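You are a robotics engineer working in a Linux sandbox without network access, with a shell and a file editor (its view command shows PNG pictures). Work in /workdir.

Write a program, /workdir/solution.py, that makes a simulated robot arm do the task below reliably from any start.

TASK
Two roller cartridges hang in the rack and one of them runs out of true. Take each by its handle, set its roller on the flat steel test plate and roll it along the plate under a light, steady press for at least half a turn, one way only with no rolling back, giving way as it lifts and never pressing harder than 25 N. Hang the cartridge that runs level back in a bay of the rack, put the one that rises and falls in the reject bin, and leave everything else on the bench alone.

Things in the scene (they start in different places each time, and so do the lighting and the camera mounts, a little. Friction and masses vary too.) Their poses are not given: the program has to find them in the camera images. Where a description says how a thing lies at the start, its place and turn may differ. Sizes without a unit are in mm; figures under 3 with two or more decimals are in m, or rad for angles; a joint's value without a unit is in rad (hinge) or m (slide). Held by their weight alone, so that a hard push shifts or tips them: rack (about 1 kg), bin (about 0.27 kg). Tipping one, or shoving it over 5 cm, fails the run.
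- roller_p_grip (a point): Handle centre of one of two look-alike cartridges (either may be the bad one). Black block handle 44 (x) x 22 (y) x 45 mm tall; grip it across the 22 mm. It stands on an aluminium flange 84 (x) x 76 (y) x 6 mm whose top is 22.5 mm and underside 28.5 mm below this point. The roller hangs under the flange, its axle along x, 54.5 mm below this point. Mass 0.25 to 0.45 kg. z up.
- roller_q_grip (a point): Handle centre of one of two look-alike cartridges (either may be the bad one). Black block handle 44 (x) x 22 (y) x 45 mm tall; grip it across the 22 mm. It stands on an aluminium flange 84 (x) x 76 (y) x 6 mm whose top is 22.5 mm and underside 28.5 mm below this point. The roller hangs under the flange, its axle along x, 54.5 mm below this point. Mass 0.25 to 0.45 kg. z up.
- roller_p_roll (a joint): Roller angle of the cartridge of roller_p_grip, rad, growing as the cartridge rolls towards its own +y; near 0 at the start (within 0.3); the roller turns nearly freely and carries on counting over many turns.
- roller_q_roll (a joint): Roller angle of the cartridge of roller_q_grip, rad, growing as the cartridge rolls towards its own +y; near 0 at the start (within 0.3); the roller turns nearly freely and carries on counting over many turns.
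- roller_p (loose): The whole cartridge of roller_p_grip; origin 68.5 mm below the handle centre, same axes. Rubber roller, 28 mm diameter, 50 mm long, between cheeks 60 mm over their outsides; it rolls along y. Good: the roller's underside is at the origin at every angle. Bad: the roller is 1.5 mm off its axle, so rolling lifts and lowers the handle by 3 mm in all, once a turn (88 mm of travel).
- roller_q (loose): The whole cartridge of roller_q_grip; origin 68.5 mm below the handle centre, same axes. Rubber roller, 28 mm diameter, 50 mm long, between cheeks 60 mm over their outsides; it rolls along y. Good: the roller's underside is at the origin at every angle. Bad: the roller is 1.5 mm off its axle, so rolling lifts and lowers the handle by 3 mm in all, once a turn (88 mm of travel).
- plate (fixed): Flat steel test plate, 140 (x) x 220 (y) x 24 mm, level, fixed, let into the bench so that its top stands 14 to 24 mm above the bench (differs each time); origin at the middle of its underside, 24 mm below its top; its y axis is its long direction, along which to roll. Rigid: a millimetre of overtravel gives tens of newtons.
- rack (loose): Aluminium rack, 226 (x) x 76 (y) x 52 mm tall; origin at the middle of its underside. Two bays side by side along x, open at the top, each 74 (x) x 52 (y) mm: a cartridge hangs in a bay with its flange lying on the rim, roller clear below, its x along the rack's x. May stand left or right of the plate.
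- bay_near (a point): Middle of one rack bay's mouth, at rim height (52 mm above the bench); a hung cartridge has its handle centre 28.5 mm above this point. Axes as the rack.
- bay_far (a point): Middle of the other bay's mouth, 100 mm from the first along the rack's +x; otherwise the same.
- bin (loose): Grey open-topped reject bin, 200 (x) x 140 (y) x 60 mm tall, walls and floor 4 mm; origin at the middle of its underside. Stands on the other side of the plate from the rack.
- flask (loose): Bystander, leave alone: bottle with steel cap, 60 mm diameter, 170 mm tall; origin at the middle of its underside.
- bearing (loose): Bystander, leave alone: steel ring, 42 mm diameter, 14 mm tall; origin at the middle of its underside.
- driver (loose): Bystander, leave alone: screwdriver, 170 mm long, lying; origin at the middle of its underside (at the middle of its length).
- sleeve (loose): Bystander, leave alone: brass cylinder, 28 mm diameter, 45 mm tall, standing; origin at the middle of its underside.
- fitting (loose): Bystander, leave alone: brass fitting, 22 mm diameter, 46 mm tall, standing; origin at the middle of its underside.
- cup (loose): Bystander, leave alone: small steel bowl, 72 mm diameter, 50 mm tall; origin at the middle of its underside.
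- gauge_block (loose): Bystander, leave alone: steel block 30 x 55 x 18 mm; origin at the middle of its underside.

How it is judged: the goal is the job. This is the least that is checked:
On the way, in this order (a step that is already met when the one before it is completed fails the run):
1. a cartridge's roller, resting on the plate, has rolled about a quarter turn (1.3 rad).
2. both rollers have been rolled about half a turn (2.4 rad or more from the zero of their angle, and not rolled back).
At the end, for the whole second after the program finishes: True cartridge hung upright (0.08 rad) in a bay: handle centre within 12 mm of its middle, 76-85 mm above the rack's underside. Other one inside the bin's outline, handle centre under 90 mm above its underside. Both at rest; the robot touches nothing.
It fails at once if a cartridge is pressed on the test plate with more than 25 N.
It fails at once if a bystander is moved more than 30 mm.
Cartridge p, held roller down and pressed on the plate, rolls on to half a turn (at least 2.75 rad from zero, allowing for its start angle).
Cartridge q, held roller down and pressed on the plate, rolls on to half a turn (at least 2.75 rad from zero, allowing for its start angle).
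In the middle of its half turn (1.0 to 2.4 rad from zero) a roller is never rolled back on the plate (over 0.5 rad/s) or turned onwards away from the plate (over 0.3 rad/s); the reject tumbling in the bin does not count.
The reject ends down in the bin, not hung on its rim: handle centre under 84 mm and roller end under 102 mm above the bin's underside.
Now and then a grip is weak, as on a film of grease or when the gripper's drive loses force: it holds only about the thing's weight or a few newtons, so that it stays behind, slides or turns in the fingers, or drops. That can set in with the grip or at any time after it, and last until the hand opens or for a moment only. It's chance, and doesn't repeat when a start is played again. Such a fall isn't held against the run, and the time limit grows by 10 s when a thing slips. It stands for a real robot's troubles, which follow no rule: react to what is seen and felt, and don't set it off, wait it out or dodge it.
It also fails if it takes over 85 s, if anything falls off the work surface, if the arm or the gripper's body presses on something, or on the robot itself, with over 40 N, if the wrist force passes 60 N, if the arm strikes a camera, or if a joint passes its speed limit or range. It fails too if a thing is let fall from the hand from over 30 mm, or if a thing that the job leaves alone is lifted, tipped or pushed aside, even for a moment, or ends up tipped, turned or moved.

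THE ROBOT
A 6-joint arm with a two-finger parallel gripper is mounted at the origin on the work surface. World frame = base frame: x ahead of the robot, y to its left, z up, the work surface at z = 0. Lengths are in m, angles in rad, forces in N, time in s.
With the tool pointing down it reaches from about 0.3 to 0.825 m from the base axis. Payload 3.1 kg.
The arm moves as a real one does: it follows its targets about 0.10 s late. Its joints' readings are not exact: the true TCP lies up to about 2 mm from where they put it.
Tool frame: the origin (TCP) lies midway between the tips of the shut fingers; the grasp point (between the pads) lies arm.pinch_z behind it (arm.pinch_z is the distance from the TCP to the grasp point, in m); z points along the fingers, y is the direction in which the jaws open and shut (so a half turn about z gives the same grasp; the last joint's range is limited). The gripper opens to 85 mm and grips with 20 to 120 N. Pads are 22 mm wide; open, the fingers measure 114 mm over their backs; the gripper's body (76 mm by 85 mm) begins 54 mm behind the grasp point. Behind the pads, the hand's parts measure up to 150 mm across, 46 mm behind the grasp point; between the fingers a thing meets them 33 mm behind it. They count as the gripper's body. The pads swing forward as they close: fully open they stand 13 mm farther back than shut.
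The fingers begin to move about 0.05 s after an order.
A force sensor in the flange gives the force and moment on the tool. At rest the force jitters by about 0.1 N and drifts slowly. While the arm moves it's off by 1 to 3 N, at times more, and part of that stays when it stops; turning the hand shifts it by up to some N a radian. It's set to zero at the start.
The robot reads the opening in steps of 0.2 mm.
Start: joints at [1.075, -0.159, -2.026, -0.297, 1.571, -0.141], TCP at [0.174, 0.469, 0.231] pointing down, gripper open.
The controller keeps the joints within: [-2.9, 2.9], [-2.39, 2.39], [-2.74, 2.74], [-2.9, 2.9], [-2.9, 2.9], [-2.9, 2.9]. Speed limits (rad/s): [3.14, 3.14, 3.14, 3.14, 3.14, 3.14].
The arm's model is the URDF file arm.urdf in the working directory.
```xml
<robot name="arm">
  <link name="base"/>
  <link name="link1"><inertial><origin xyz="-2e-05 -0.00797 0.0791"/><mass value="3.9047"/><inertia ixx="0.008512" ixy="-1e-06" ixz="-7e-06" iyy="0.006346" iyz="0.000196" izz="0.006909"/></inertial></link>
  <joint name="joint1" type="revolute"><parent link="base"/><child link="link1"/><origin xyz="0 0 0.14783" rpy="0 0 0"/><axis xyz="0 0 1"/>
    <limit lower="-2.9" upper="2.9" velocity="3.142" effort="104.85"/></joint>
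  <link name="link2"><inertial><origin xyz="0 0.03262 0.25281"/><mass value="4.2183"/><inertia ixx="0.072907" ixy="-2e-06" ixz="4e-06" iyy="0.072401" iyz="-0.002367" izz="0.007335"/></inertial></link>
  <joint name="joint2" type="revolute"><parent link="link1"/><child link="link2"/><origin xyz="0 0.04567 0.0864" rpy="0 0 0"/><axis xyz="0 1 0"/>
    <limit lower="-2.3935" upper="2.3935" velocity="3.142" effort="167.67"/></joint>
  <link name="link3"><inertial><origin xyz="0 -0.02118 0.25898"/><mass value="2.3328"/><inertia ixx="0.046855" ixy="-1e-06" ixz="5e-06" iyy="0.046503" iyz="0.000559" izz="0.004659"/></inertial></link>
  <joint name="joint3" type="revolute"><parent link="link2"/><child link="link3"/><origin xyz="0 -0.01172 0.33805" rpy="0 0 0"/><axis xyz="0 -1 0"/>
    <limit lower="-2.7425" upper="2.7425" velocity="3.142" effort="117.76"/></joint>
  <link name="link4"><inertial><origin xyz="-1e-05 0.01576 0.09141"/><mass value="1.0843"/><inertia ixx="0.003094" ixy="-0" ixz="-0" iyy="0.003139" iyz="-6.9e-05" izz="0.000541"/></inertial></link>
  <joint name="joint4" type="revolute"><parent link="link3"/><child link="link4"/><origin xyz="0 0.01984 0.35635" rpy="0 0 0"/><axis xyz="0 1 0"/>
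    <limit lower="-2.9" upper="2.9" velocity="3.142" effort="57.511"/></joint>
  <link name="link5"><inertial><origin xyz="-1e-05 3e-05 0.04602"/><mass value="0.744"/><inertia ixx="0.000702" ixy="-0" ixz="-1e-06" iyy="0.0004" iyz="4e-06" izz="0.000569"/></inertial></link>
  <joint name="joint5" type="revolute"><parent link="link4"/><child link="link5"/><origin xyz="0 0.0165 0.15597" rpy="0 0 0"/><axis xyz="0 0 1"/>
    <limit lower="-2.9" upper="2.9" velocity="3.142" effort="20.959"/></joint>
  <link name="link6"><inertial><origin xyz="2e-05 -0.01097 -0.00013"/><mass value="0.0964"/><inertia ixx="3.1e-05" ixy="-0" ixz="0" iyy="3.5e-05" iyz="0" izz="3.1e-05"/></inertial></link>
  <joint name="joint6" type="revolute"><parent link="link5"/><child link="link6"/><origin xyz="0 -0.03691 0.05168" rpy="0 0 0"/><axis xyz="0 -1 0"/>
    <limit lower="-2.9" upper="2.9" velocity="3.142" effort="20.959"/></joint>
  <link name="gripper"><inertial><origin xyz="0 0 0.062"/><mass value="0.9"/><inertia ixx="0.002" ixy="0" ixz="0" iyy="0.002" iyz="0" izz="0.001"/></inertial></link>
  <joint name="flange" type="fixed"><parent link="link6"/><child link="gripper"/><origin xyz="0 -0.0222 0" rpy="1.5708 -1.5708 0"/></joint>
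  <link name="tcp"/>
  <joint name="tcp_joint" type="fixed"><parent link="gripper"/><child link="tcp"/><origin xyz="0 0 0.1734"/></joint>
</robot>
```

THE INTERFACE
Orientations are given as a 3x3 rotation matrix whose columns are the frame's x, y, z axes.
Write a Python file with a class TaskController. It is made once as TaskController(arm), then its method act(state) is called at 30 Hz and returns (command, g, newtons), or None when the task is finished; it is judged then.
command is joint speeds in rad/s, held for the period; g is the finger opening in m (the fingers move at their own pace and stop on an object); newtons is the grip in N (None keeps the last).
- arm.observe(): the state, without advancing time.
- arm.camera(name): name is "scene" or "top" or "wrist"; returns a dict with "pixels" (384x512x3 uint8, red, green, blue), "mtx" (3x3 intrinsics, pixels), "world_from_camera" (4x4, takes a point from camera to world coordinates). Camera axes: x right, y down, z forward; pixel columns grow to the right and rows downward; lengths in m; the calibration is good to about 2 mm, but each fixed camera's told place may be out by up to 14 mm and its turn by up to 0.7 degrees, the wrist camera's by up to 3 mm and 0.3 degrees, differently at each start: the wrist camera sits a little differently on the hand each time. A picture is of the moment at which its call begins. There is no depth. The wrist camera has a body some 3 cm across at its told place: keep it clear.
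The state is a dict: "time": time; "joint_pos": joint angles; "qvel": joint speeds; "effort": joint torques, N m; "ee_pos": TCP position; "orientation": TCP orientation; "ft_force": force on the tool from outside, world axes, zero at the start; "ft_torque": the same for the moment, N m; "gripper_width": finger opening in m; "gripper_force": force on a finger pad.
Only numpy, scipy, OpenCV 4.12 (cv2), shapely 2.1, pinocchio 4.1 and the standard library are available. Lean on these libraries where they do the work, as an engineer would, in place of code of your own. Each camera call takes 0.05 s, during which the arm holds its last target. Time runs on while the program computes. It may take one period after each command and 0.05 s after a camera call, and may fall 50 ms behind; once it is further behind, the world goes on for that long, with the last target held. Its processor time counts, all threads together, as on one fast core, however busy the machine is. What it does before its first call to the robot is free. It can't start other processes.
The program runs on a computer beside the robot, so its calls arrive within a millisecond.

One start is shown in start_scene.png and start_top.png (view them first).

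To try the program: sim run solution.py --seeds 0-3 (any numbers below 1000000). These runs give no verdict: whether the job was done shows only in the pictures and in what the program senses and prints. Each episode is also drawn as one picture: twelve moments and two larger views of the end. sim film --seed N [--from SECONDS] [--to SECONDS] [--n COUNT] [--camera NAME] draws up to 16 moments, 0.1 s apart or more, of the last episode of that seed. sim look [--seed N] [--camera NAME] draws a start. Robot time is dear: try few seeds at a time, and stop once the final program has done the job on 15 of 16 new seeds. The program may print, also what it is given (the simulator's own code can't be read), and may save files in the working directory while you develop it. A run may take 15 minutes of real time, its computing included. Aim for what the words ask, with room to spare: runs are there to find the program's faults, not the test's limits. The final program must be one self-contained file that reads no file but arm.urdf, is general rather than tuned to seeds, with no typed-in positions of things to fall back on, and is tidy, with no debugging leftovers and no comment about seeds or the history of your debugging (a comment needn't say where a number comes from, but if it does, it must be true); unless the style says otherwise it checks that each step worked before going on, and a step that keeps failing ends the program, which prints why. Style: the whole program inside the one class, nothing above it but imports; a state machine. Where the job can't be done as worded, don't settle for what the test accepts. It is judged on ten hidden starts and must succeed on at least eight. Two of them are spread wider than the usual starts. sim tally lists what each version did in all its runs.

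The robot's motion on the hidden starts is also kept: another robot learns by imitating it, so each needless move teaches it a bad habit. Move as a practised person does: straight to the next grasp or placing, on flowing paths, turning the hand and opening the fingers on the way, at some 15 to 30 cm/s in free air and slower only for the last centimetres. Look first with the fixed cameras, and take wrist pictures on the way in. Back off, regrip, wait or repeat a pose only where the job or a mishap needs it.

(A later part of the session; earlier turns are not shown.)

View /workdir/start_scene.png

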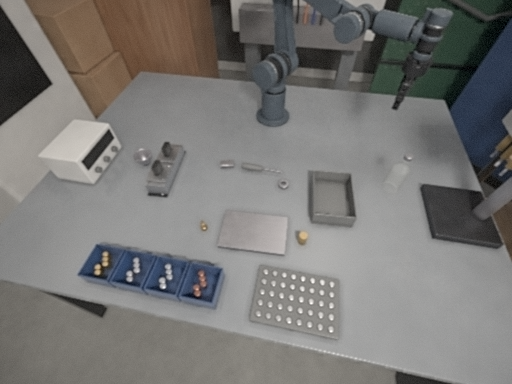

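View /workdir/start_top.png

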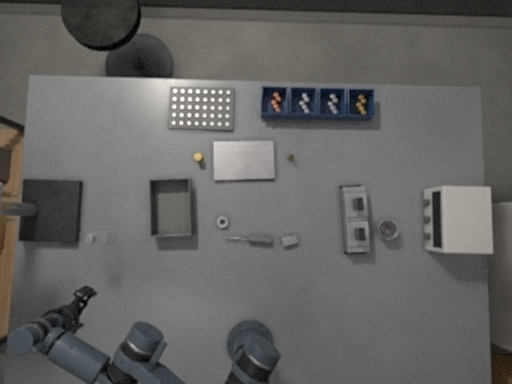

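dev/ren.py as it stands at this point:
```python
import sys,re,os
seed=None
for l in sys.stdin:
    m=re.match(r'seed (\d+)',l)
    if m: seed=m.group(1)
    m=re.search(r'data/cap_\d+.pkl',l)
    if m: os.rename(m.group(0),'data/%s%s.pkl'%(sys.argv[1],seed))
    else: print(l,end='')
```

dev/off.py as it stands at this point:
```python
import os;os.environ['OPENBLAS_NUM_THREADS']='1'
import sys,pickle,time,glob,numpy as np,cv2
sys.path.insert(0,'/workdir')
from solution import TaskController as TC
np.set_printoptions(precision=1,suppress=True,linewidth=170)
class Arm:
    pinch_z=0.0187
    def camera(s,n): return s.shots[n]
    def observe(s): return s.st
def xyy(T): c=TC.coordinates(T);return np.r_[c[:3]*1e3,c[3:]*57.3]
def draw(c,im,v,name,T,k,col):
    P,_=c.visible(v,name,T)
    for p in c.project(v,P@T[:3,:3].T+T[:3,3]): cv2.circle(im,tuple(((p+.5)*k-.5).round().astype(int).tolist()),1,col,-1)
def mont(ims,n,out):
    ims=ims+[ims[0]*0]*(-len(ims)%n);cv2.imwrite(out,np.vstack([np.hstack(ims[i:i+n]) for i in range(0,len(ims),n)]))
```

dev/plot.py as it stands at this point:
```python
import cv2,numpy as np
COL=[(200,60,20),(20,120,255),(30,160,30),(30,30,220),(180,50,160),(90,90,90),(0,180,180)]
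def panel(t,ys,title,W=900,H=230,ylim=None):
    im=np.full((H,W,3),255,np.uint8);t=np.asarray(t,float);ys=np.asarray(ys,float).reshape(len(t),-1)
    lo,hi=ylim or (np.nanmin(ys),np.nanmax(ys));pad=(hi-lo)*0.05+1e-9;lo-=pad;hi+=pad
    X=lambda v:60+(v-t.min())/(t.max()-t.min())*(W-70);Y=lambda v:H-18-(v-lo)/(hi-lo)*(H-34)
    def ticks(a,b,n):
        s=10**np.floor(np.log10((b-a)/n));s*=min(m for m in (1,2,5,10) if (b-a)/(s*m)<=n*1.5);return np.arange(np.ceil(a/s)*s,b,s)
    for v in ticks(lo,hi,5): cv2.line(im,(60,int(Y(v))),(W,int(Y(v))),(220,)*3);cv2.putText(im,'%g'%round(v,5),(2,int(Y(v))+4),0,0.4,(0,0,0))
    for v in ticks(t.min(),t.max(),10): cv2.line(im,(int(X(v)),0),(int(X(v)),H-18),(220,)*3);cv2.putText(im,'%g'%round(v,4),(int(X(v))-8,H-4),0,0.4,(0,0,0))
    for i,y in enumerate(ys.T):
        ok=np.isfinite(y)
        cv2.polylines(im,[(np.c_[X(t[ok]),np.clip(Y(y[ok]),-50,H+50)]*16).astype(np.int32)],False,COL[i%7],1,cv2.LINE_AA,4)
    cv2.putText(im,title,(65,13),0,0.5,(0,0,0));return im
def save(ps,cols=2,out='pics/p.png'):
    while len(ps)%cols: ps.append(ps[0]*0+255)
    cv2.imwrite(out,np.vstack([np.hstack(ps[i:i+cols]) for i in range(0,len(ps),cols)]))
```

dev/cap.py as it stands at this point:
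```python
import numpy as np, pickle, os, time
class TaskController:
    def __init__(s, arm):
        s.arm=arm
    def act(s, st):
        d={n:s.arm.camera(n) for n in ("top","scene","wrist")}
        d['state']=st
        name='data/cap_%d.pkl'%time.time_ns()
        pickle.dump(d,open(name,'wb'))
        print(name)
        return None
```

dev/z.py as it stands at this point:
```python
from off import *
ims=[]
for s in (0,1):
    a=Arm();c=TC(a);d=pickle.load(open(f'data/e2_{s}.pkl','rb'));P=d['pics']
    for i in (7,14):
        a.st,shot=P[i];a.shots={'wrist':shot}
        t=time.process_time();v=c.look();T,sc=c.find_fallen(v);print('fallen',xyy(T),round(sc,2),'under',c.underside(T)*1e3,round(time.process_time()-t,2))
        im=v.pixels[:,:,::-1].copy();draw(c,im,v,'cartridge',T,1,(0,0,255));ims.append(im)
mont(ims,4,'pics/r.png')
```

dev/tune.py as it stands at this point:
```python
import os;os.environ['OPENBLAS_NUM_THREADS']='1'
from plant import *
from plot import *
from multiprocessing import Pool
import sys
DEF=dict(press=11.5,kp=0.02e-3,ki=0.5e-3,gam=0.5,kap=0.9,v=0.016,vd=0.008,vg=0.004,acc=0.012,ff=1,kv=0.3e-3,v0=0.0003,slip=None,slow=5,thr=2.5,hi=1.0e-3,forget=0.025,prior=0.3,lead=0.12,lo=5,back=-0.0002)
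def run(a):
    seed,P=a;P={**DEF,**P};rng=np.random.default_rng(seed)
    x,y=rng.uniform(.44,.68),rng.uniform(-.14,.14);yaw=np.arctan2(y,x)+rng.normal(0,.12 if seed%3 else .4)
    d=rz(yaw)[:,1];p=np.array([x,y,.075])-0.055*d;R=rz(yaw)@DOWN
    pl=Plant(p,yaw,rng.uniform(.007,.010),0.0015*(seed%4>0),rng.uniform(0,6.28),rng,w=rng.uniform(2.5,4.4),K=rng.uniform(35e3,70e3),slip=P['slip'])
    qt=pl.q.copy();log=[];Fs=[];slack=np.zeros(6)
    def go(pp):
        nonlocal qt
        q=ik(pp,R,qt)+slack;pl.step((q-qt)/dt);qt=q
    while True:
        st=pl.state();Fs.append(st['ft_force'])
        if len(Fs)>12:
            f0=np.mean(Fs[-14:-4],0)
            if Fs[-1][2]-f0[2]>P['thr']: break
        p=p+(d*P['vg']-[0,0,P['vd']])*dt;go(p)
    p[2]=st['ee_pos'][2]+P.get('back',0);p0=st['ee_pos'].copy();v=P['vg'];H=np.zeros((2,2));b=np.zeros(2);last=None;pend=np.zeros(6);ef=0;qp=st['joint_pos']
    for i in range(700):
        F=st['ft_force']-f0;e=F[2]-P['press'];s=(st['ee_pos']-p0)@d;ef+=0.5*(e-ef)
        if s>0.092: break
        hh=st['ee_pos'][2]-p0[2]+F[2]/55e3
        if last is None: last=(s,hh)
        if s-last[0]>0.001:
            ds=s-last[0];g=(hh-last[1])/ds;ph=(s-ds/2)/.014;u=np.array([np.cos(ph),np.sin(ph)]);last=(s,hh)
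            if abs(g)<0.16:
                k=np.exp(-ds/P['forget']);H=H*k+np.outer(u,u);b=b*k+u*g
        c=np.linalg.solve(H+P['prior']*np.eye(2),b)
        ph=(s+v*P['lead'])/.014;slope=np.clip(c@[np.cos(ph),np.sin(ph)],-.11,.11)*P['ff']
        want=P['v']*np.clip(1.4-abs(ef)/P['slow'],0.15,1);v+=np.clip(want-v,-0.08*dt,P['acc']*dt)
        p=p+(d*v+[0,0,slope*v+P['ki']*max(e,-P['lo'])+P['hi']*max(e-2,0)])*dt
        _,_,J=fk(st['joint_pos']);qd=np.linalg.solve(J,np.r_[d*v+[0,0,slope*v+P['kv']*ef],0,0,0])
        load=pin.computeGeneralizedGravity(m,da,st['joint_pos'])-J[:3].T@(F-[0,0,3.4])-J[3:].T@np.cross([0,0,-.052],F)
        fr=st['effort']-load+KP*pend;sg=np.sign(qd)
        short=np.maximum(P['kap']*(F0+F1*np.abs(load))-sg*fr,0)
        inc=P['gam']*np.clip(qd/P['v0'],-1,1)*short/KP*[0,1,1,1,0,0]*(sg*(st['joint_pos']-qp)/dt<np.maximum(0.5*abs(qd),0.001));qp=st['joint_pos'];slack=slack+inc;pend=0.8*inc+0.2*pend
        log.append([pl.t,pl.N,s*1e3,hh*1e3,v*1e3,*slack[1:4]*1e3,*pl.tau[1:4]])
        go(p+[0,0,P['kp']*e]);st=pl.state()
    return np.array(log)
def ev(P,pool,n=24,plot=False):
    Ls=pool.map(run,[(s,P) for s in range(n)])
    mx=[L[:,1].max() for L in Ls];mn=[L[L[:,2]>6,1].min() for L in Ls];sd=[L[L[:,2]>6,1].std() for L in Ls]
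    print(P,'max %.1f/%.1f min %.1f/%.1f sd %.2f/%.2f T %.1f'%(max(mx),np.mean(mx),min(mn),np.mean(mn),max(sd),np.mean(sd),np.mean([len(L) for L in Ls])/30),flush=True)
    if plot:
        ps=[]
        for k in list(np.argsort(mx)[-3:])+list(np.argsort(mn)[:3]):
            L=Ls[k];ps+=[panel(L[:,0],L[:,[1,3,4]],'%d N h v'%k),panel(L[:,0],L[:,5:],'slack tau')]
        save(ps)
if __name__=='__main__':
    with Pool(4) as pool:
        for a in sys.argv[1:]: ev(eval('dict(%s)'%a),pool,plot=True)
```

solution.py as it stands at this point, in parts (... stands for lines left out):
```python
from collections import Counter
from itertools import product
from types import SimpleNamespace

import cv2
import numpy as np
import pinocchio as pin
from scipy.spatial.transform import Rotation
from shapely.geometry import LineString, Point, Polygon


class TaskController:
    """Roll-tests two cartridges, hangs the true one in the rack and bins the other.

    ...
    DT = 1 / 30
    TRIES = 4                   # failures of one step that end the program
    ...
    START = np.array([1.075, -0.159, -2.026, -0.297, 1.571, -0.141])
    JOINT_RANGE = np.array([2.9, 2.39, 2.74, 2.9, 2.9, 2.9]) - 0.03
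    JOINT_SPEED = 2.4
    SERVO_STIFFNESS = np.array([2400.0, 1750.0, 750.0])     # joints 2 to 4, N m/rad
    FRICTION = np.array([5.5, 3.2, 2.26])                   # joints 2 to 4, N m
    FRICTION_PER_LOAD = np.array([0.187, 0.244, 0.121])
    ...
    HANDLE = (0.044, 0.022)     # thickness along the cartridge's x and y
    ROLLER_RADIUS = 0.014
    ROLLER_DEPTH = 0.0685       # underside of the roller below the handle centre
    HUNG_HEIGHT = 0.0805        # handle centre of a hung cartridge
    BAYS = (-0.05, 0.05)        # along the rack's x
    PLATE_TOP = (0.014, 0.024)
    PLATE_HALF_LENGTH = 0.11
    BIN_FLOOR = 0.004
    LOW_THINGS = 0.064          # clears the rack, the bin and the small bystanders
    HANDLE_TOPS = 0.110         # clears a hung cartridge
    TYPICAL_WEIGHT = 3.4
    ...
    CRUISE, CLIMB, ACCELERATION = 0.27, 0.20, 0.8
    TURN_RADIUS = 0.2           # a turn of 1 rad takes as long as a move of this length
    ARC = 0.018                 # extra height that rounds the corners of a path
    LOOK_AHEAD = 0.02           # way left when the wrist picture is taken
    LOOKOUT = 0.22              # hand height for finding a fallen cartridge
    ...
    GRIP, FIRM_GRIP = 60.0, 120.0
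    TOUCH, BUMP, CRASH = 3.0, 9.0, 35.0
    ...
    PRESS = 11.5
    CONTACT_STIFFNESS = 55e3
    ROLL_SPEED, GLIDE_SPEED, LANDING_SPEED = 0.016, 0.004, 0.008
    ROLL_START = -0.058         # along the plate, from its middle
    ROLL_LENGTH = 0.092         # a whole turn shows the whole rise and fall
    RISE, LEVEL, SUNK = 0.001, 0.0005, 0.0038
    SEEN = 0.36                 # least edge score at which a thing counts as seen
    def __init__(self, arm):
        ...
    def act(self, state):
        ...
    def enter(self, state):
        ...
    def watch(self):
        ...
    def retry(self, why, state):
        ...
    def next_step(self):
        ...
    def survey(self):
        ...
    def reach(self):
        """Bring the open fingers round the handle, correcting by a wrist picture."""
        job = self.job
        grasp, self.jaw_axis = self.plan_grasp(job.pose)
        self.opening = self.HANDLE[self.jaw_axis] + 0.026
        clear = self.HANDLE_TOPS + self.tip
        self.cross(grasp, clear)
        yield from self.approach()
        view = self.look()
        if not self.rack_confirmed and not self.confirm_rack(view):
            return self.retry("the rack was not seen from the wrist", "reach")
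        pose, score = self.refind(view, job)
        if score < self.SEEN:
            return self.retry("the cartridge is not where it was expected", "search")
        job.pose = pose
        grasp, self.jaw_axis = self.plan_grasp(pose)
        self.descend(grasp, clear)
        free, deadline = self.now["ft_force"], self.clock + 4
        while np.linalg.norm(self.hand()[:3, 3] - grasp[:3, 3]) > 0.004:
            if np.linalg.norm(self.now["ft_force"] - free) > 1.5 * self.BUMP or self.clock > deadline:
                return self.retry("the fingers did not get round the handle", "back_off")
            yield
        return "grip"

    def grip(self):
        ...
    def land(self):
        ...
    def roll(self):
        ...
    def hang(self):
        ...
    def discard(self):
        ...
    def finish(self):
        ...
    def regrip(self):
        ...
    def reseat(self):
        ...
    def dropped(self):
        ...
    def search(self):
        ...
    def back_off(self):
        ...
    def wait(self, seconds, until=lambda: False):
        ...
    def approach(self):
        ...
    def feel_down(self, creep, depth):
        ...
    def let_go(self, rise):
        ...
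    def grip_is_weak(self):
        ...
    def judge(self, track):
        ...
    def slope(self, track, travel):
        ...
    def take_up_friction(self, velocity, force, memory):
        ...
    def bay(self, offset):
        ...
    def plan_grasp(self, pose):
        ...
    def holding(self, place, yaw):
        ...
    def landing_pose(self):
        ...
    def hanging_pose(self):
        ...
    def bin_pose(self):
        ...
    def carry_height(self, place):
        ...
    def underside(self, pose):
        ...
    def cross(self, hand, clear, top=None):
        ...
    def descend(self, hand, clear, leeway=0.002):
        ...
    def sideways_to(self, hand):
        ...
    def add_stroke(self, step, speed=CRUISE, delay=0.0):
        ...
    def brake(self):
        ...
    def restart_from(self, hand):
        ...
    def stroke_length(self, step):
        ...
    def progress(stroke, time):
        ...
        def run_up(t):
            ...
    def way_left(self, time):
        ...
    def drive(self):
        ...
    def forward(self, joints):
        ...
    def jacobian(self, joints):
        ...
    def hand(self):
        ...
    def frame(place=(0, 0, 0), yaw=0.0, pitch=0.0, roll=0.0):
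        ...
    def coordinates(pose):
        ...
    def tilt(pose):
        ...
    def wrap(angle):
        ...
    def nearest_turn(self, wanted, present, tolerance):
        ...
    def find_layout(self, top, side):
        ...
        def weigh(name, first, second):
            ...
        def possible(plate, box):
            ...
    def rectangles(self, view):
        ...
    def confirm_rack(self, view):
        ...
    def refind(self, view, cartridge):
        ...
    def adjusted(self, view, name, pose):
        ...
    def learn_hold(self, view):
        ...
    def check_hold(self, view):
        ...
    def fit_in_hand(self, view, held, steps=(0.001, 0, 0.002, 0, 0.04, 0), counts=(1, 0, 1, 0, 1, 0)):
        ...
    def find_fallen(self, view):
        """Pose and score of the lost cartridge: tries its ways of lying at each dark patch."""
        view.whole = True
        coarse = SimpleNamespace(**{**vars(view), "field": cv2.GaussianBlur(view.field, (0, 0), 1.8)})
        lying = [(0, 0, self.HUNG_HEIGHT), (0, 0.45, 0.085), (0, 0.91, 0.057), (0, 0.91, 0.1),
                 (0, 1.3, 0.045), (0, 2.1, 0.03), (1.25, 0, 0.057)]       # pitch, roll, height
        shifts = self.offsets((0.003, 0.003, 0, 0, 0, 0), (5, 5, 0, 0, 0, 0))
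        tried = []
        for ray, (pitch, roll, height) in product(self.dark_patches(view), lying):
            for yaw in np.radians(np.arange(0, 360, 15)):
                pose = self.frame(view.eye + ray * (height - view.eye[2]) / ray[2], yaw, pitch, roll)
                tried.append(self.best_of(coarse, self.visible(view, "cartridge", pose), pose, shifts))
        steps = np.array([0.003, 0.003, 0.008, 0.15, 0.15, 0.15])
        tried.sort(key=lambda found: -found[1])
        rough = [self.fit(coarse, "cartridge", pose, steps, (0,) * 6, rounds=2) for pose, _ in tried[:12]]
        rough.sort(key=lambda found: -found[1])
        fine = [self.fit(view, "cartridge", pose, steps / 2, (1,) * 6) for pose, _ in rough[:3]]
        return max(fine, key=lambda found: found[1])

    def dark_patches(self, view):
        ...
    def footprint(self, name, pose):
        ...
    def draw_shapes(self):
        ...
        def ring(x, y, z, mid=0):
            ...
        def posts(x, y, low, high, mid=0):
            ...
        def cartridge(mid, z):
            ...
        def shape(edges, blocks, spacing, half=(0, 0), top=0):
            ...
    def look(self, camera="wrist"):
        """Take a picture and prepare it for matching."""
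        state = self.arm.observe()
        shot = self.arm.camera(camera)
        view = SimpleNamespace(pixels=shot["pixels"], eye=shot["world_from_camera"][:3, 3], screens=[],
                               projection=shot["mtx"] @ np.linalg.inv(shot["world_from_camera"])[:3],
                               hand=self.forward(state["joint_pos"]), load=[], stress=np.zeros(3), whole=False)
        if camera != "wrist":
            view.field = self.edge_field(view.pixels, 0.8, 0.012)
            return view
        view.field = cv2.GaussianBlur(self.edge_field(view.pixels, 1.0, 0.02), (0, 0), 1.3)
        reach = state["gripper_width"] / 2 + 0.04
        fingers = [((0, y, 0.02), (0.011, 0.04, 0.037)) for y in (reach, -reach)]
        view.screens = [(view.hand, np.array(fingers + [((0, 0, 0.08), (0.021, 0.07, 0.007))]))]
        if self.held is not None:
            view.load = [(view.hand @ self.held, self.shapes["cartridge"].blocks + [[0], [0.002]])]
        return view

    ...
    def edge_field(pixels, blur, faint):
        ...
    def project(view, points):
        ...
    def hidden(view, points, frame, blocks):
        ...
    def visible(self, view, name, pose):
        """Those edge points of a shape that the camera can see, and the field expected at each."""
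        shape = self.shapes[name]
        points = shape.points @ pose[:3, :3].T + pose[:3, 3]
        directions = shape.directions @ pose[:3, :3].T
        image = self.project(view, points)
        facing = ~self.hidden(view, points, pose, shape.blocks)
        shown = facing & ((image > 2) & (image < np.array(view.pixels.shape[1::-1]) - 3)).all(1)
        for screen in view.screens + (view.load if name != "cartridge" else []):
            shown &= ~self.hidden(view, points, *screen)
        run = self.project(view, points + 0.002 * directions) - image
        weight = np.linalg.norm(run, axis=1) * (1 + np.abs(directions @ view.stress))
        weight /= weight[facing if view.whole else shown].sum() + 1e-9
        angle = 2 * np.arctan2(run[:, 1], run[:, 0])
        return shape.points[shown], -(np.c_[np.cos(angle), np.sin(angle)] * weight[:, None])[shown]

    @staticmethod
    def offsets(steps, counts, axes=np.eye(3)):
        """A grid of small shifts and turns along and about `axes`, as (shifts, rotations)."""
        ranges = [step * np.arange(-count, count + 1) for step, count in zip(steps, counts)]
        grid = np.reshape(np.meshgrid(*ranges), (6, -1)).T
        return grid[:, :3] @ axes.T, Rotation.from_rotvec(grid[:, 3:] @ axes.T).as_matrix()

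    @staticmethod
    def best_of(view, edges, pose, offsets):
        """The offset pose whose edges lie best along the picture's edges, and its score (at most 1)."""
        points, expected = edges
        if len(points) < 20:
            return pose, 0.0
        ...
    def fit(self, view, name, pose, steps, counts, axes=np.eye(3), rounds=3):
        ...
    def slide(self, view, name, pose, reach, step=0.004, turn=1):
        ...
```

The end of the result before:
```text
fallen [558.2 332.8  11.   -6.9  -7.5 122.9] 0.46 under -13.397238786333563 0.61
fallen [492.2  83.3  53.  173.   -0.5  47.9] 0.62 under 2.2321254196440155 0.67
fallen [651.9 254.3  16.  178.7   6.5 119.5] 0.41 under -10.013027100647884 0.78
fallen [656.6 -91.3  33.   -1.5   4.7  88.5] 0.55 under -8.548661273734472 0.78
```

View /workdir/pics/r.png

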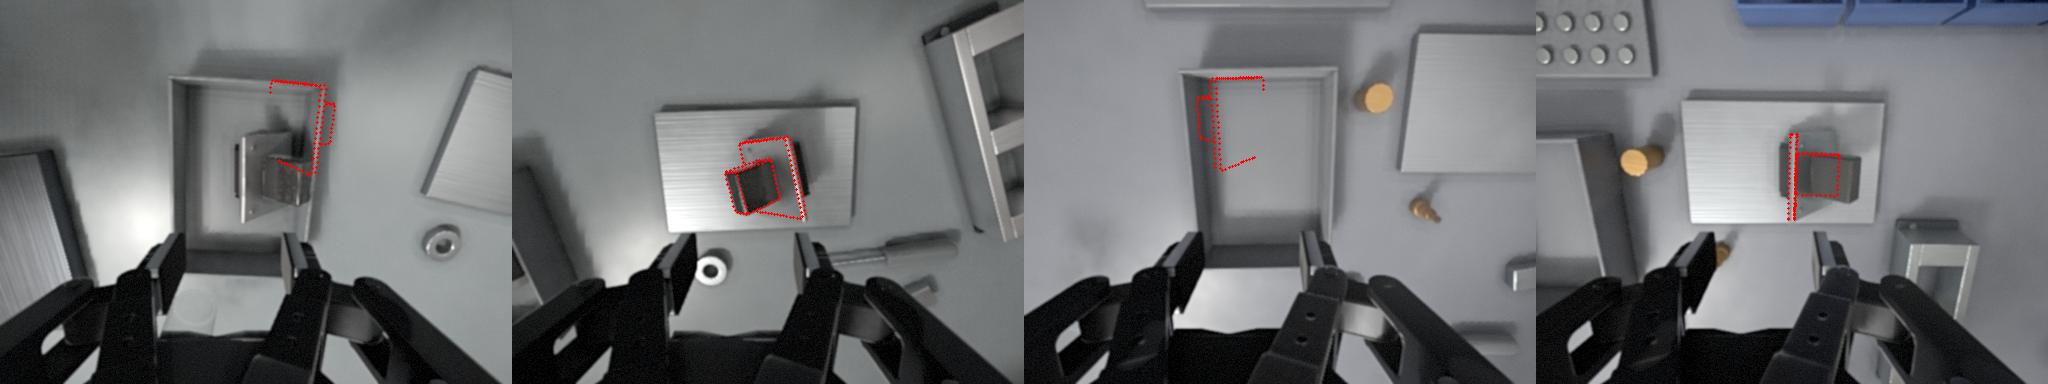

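```bash
cd /workdir; cat > dev/wrap.py <<'E'

import pickle, time as _time
_Base = TaskController
class _Rec:
    def __init__(s, arm, owner): s.arm=arm; s.o=owner; s.pinch_z=arm.pinch_z
    def observe(s): s.st=s.arm.observe(); return s.st
    def camera(s, n):
        c=s.arm.camera(n); o=s.o
        s.o.pics.append(dict(name=n,shot=c,st=s.st,state=o.state,fits=[],held=o.held,err=o.sight_error,rack=o.rack,plate=o.plate,bin=o.bin,plate_top=o.plate_top,carts=[dict(vars(k)) for k in o.cartridges],job=None if o.job is None else [k is o.job for k in o.cartridges].index(True))); return c
class TaskController(_Base):
    def __init__(s, arm):
        s.log=[]; s.pics=[]; s.t_state=0; s.n_state=Counter(); s.inj_until=-1; s.inj_done=set(); s.saved=False
        _Base.__init__(s, _Rec(arm, s))
    def enter(s, st):
        s.t_state=s.clock; s.n_state[st]+=1; _Base.enter(s, st)
    def fit(s, view, name, pose, *a, **k):
        r=_Base.fit(s, view, name, pose, *a, **k); s.pics[-1]['fits'].append((name,pose,r[0].copy(),r[1])); return r
    def save(s):
        name='data/cap_%d.pkl'%_time.time_ns(); pickle.dump(dict(log=s.log,pics=s.pics),open(name,'wb')); print(name); s.saved=True
    def act(s, st):
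        r=_Base.act(s, st)
        s.log.append(dict(st,state=s.state,q_t=s.target.copy(),pose=s.goal-s.way_left(s.clock),f0=s.free_force,take=s.take_up.copy(),hand=s.hand(),squeeze=s.squeeze))
        if r is None or st['time']>82:
            s.save(); return None
        for i,(state,n,t,dur,op) in enumerate(INJECT):
            if i not in s.inj_done and s.state==state and s.n_state[state]==n and s.clock-s.t_state>=t:
                s.inj_done.add(i); s.inj_until=s.clock+dur; s.inj_op=op; print('inject',state,round(st['time'],2))
        if s.clock<s.inj_until: r=(r[0],s.inj_op,r[2])
        return r
E
cat > dev/go.sh <<'E'
#!/bin/bash
# usage: go.sh prefix seeds [inject-list]
cd /workdir; (cat solution.py; echo "INJECT=${3:-[]}"; cat dev/wrap.py) > dev/run_$1.py
sim run dev/run_$1.py --seeds $2 | python3 dev/ren.py $1_ | grep -v '^  printed'
E
chmod +x dev/go.sh
cat > dev/show.py <<'E'
from off import *
from plot import *
def summary(f):
    d=pickle.load(open(f'data/{f}.pkl','rb'));L=d['log'];A=lambda k:np.array([l[k] for l in L]);t=A('time');S=A('state')
    b=[0]+[i for i in range(1,len(S)) if S[i]!=S[i-1]]
    print(f,' '.join('%s@%.1f'%(S[i],t[i]) for i in b))
    rolls=[]
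    for i,j in zip(b,b[1:]):
        if S[i]=='roll':
            F=A('ft_force')-L[i+1]['f0'];H=A('hand')[:,:3,3];dv=H[j]-H[i];dv[2]=0;dv/=np.linalg.norm(dv);s=(H-H[i])@dv;v=np.gradient(s,t)
            k=np.arange(i,j);m=k[(s[k]>0.006)]
            print('   roll peak %.1f min %.1f mean %.1f sd %.2f vmin %.1f len %.0f after %.1f zero %.1f'%(F[i-3:j+8,2].max(),F[m,2].min(),F[m,2].mean(),F[m,2].std(),v[m].min()*1e3,s[j]*1e3,np.median(F[j+20:j+45,2]),L[i+1]['f0'][2]))
            k=np.arange(i-50,min(j+15,len(t)));rolls.append((t[k],F[k],(H[k,2]-H[i,2])*1e3,v[k]*1e3,A('take')[k,1:4]*1e3))
    return d,rolls
if __name__=='__main__':
    ps=[]
    for f in sys.argv[1:]:
        d,rolls=summary(f)
        for t,F,z,v,tk in rolls: ps+=[panel(t,F,f+' F',ylim=(-8,18)),panel(t,np.c_[z,v/2,tk],'z v/2 take',ylim=(-9,12))]
    save(ps)
E
cat > dev/pics.py <<'E'
from off import *
from types import SimpleNamespace as NS
a=Arm();c=TC(a);ims=[];f=sys.argv[1];d=pickle.load(open(f'data/{f}.pkl','rb'))
for k,p in enumerate(d['pics']):
    if p['name']!='wrist': continue
    a.st=p['st'];a.shots={'wrist':p['shot']};c.held=p['held'];v=c.look();im=v.pixels[:,:,::-1].copy();out=''
    fits=p['fits'] if p['state']!='search' else p['fits'][-1:]
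    for n,T0,T,sc in fits:
        inh=n=='cartridge' and (p['held'] is not None or p['state']=='grip')
        out+='  %s %s %.2f'%(n[:4],xyy(np.linalg.inv(v.hand)@T)[[0,1,2,4]] if inh else (xyy(T)-xyy(T0))[[0,1,2,3]] if p['state']!='search' else xyy(T),sc)
        draw(c,im,v,n,T,1,(0,0,255) if n=='cartridge' else (0,255,0))
    print(k,p['state'],'%.1f'%p['st']['time'],out);cv2.putText(im,'%d %s %.1f'%(k,p['state'],p['st']['time']),(5,20),0,.6,(0,255,255));ims.append(im[:340])
mont(ims,4,'pics/r.png')
E
time dev/go.sh a 2-3; python3 dev/show.py a_2 a_3; python3 dev/pics.py a_2
```

```text
seed 2: ran (31.72 s, 0.13 s of it while the program computed)
  peaks (forces smoothed over 0.04 s; joint_speed as a share of its limit): {'wrist_N': 15.2, 'joint_speed': 0.29}
    13.7 s: true, height range 0.1 mm
    27.0 s: reject, height range 3.0 mm
    Done.
seed 3: ran (35.21 s, 0.26 s of it while the program computed)
  peaks (forces smoothed over 0.04 s; joint_speed as a share of its limit): {'wrist_N': 12.31, 'joint_speed': 0.25}
    14.8 s: reject, height range 3.0 mm
    30.5 s: true, height range 0.1 mm
    Done.
seed 2 drawn, picture: /workdir/pics/film_27_2.png
seed 3 drawn, picture: /workdir/pics/film_27_3.png
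2 run
a_2 survey@0.0 reach@0.3 grip@4.2 land@4.6 roll@7.5 hang@13.7 reach@16.6 grip@17.8 land@18.2 roll@20.6 discard@27.0 finish@29.6 end@30.4
   roll peak 13.9 min 8.9 mean 11.3 sd 0.84 vmin 12.7 len 93 after -0.3 zero -2.8
   roll peak 16.5 min 8.5 mean 11.5 sd 0.80 vmin 11.4 len 93 after 0.4 zero -3.8
a_3 survey@0.0 reach@0.4 grip@4.9 land@5.3 roll@8.1 discard@14.8 reach@17.9 grip@21.0 land@21.3 roll@23.9 hang@30.5 finish@33.4 end@33.9
   roll peak 13.9 min 10.3 mean 11.5 sd 0.59 vmin 13.3 len 93 after -0.7 zero -4.1
   roll peak 13.9 min 10.6 mean 11.5 sd 0.33 vmin 13.1 len 93 after -0.0 zero -3.5
2 reach 3.0   load [-14.   -4.    0.    0.6] 0.59  cart [0.  0.5 0.  1.1] 0.59
3 grip 4.6   cart [-0.9 -0.8 -1.1  0.2] 0.48  cart [-0.8 -0.8 -2.8  2.2] 0.58
4 land 5.8   cart [-0.8 -0.8 -2.8  2.2] 0.56  cart [-0.8 -0.8 -2.8  2.2] 0.56  cart [-0.8 -0.8 -2.8  2.2] 0.56  plat [3.  5.3 0.  0. ] 0.73
5 hang 15.2   cart [-0.8 -0.8 -2.8  2.2] 0.60  cart [-0.8 -0.8 -2.8  2.2] 0.60  cart [-0.8 -0.8 -2.8  2.2] 0.60
6 hang 16.6   cart [ 1.5 -0.5  0.   0. ] 0.58
7 reach 17.2   cart [ 0.   0.   0.  -0.6] 0.57
8 grip 18.2   cart [-1.5 -0.9 -1.   0.1] 0.48  cart [-1.7 -0.9 -3.7  1.6] 0.57
9 land 19.3   cart [-1.7 -0.9 -3.7  1.6] 0.56  cart [-1.7 -0.9 -3.7  1.6] 0.56  cart [-1.7 -0.9 -3.7  1.6] 0.56  plat [-0.7  0.   0.   0. ] 0.74
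10 discard 28.0   cart [-1.7 -0.9 -3.7  1.6] 0.60  cart [-1.5 -0.9 -3.2  1.9] 0.60  cart [-1.5 -0.9 -3.3  1.6] 0.60  bin [-1.5  0.8  0.   1.7] 0.64

real	0m50.886s
user	0m0.063s
sys	0m0.019s
```

View /workdir/pics/p.png

View /workdir/pics/r.png

View /workdir/pics/film_27_2.png

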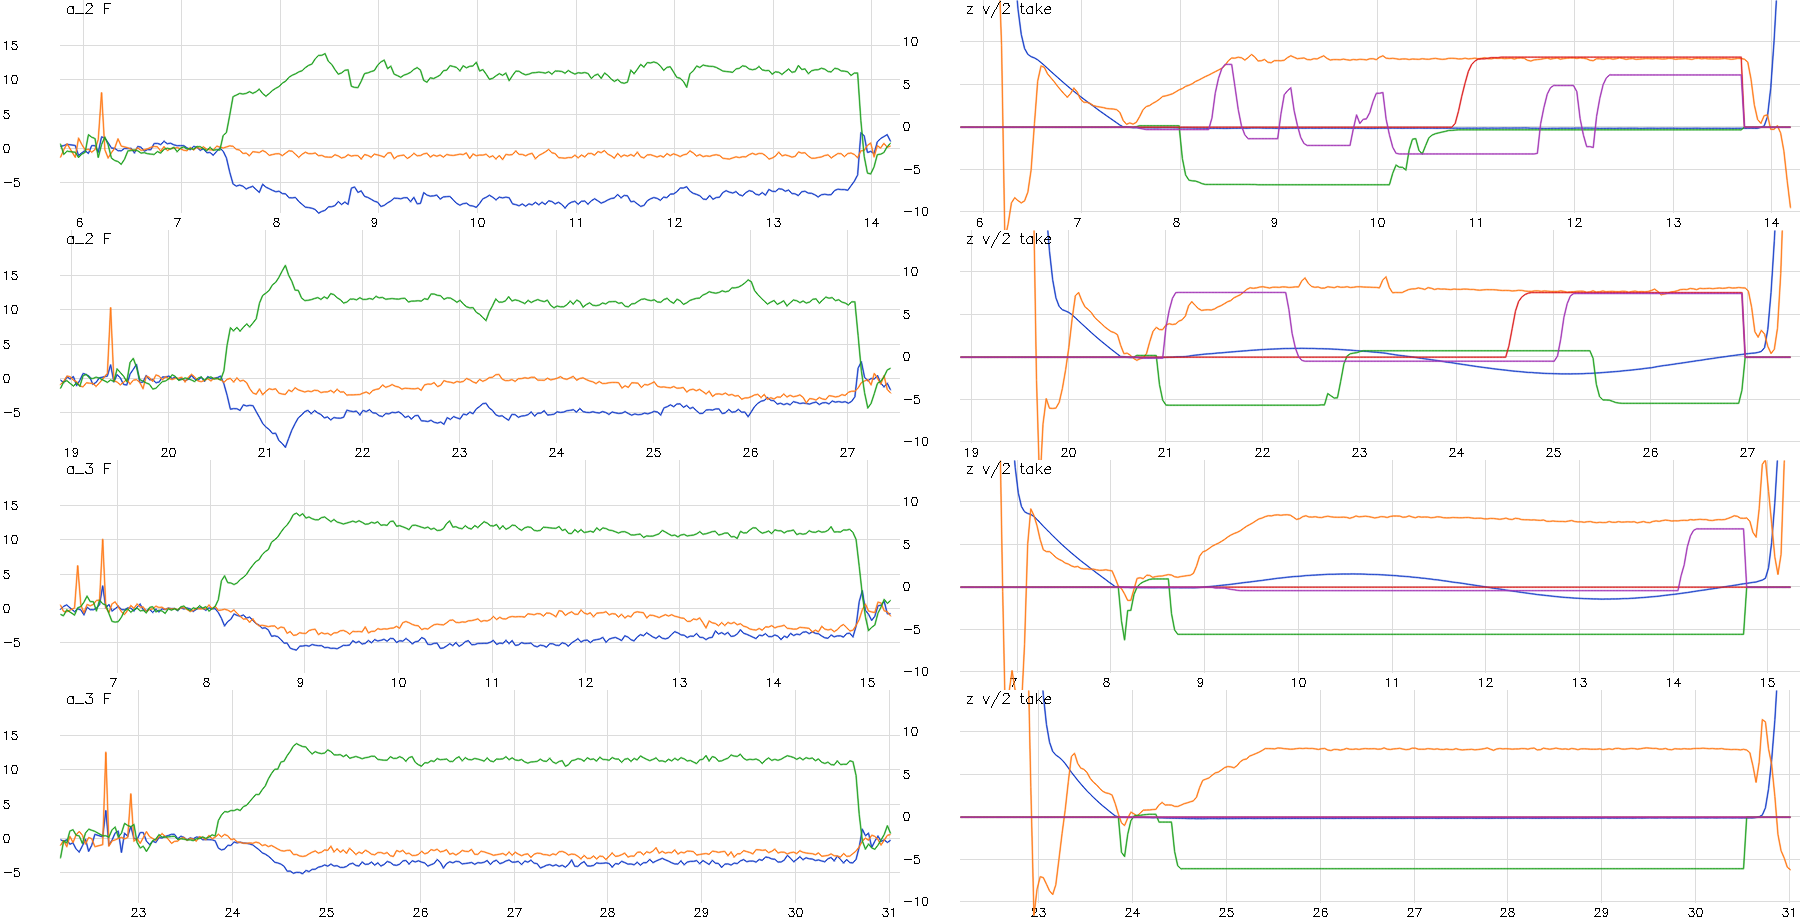

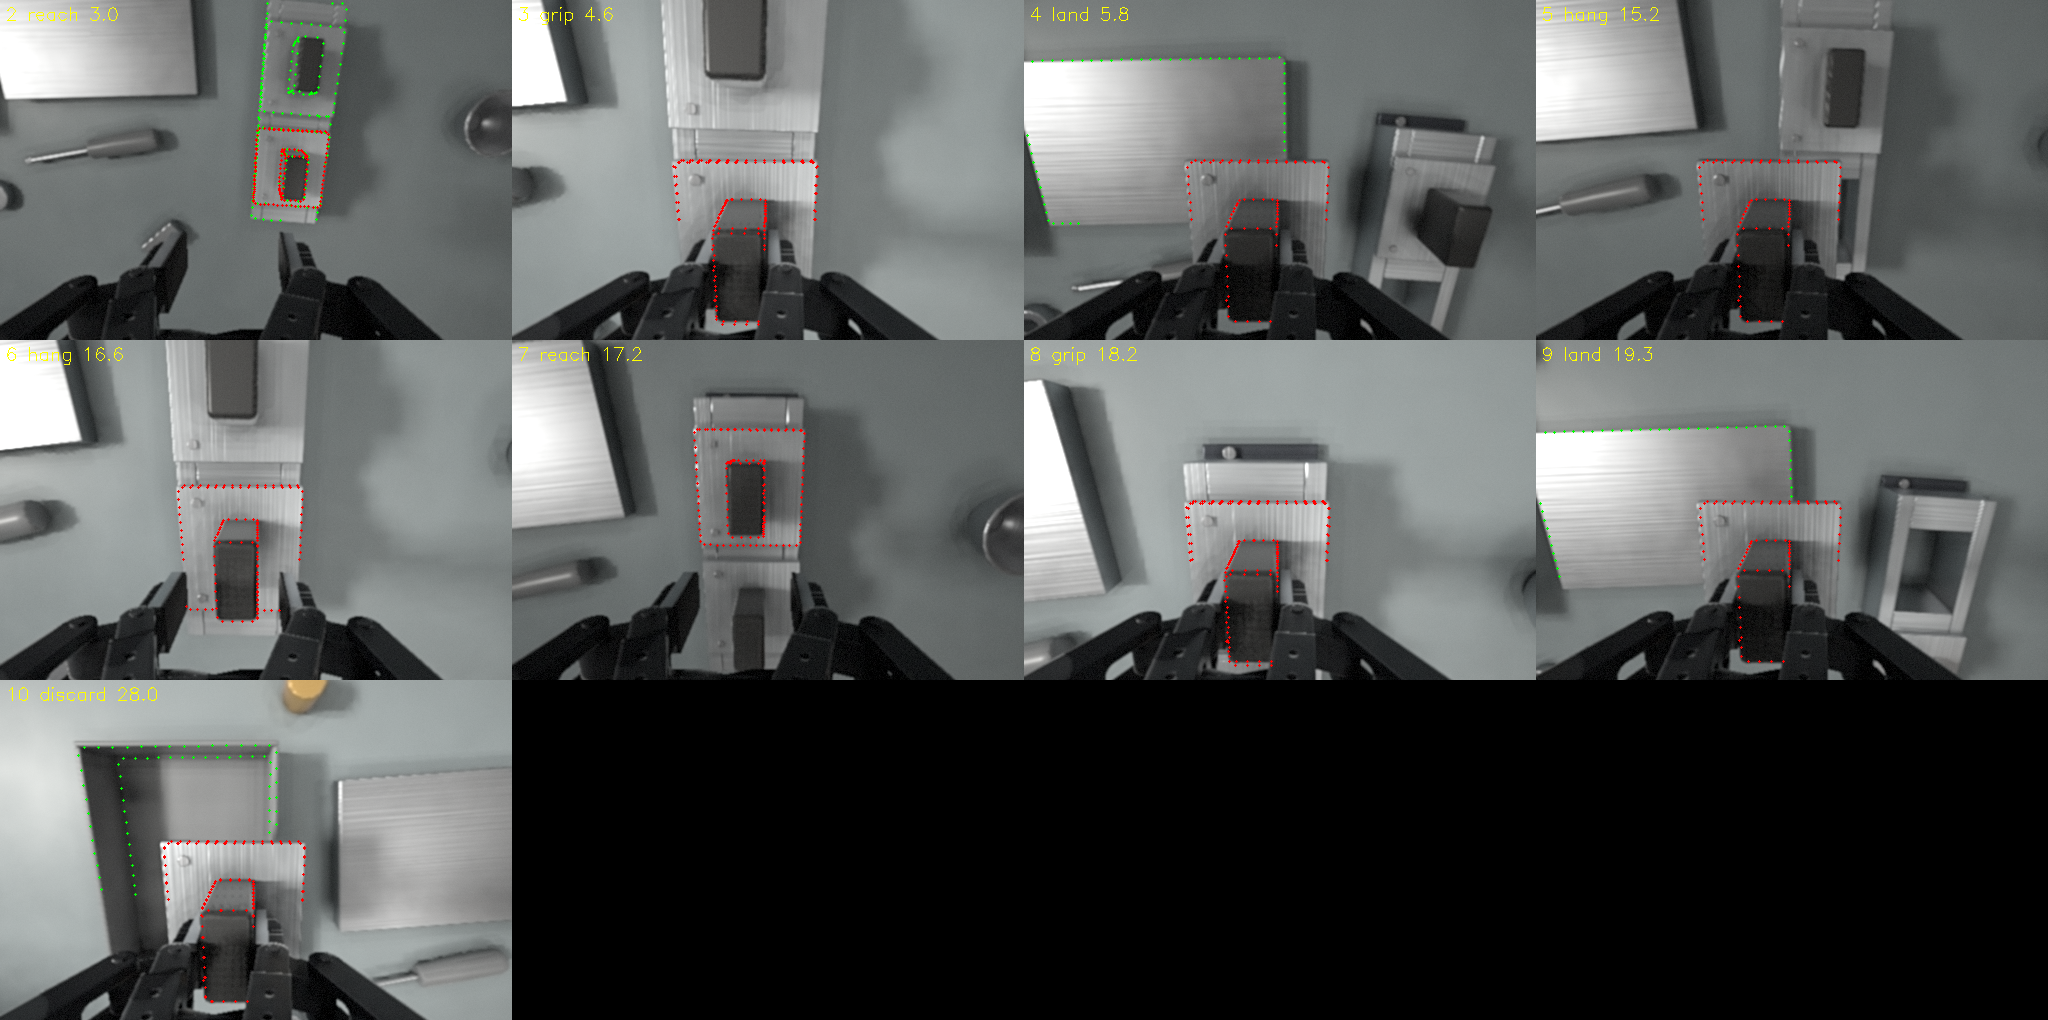

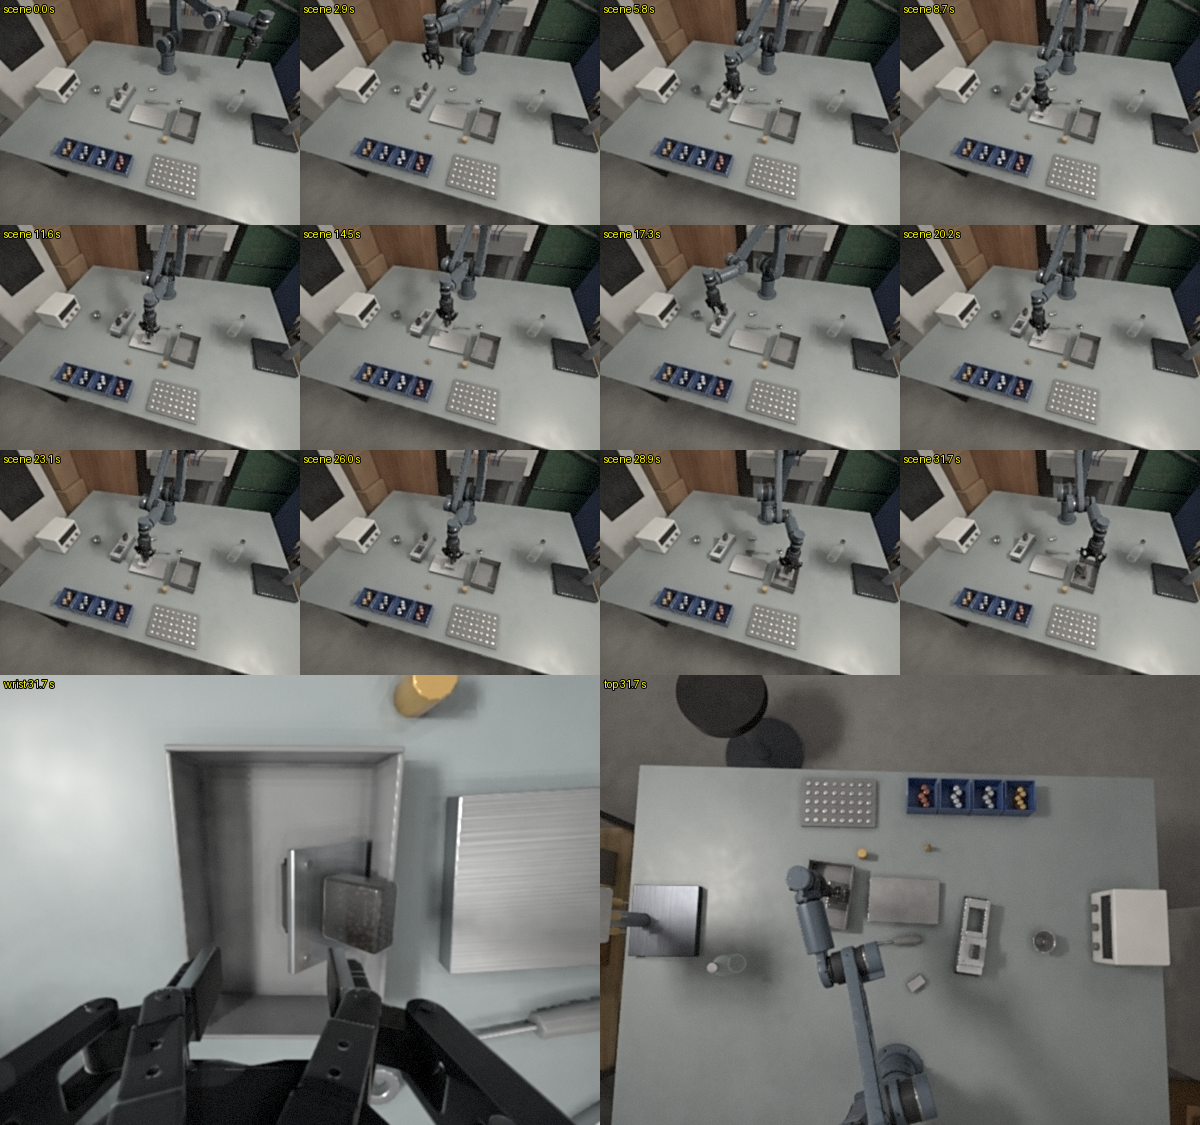

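```bash
cd /workdir; python3 - <<'E'
s=open('dev/tune.py').read()
s=s.replace("kp=0.02e-3,","kp=0,kx=0,kxv=0,").replace("prior=0.3,lead=0.12","prior=0.2,lead=0.15")
s=s.replace("P['hi']*max(e-2,0)])*dt","P['hi']*max(e-2,0)]+R[:,0]*(F@R[:,0])*P['kx'])*dt")
s=s.replace("P['kv']*ef],0,0,0]","P['kv']*ef]+R[:,0]*(F@R[:,0])*P['kxv'],0,0,0]")
s=s.replace("*pl.tau[1:4]])","*pl.tau[1:4],pl.Ft@R[:,0]])").replace("np.mean([len(L) for L in Ls])/30)","np.mean([len(L) for L in Ls])/30),'Fx %.1f/%.1f'%(max(abs(L[:,-1]).max() for L in Ls),np.mean([abs(L[:,-1]).mean() for L in Ls]))")
open('dev/tune.py','w').write(s)
s=open('solution.py').read()
def rep(a,b):
    global s
    assert s.count(a)==1,(a,s.count(a));s=s.replace(a,b)
rep("""        weight /= weight[facing if view.whole else shown].sum() + 1e-9
        angle = 2 * np.arctan2(run[:, 1], run[:, 0])
        return shape.points[shown], -(np.c_[np.cos(angle), np.sin(angle)] * weight[:, None])[shown]
""","""        angle = 2 * np.arctan2(run[:, 1], run[:, 0])
        field = -np.c_[np.cos(angle), np.sin(angle)]
        return shape.points[shown], field[shown] * self.shares(view, image[shown], weight[shown])[:, None]

    @staticmethod
    def shares(view, image, weight):
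        \"\"\"Each point's share of the score.

        When very different poses compete (`view.outline` gives the summed weight to expect),
        edges that are hidden or that fall on one another earn nothing.
        \"\"\"
        if view.outline is None:
            return weight / (weight.sum() + 1e-9)
        crowding = np.exp(-cdist(image, image, "sqeuclidean") / 18) @ weight / 3
        return weight / np.maximum(crowding, 1) / view.outline
""")
rep("""        facing = ~self.hidden(view, points, pose, shape.blocks)
        shown = facing & ((image > 2) & (image < np.array(view.pixels.shape[1::-1]) - 3)).all(1)
        for screen in view.screens +""","""        shown = ((image > 2) & (image < np.array(view.pixels.shape[1::-1]) - 3)).all(1)
        for screen in [(pose, shape.blocks)] + view.screens +""")
rep("whole=False","outline=None")
rep("        view.whole = True\n","        view.outline = 55 / (view.eye[2] - 0.055)\n")
rep("from scipy.spatial.transform","from scipy.spatial.distance import cdist\nfrom scipy.spatial.transform")
rep("""            if np.linalg.norm(self.now["ft_force"] - free) > 1.5 * self.BUMP or self.clock > deadline:""","""            if (self.now["ft_force"] - free) @ grasp[:3, 2] > self.BUMP or self.clock > deadline:""")
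open('solution.py','w').write(s)
E
python3 dev/z.py; python3 dev/tune.py "" "kx=0.2e-3" "kx=0.4e-3" "kx=0.4e-3,kxv=0.2e-3" "kx=0.8e-3"  "kx=0.8e-3,kxv=0.3e-3"
```

View /workdir/pics/r.png

```text
fallen [537.7 365.4 101.    1.5  10.6  54.9] 0.4 under 47.33863369402636 0.91
fallen [492.   83.5  52.5 173.   -0.4  49.7] 0.58 under 3.1162616902711826 0.88
fallen [ 647.8  257.9   39.5 -178.9    3.6  108.9] 0.26 under 8.70188948910031 0.9
fallen [ 668.2 -100.4   88.    -2.3    3.3   58.5] 0.41 under 38.783254541354424 0.88
{} max 16.4/13.0 min 6.2/9.3 sd 1.08/0.54 T 6.4 Fx 8.8/2.2
{'kx': 0.0002} max 16.5/13.2 min 6.7/9.2 sd 1.07/0.61 T 6.4 Fx 7.7/1.1
{'kx': 0.0004} max 17.5/13.4 min 1.8/8.5 sd 1.94/0.73 T 7.1 Fx 6.7/1.0
{'kx': 0.0004, 'kxv': 0.0002} max 15.7/12.7 min 5.3/9.1 sd 1.08/0.61 T 6.4 Fx 6.2/0.8
{'kx': 0.0008} max 18.0/14.1 min 0.0/8.3 sd 3.42/0.82 T 6.8 Fx 5.8/0.7
{'kx': 0.0008, 'kxv': 0.0003} max 15.8/13.3 min 4.2/9.3 sd 1.84/0.62 T 6.5 Fx 5.2/0.6
```

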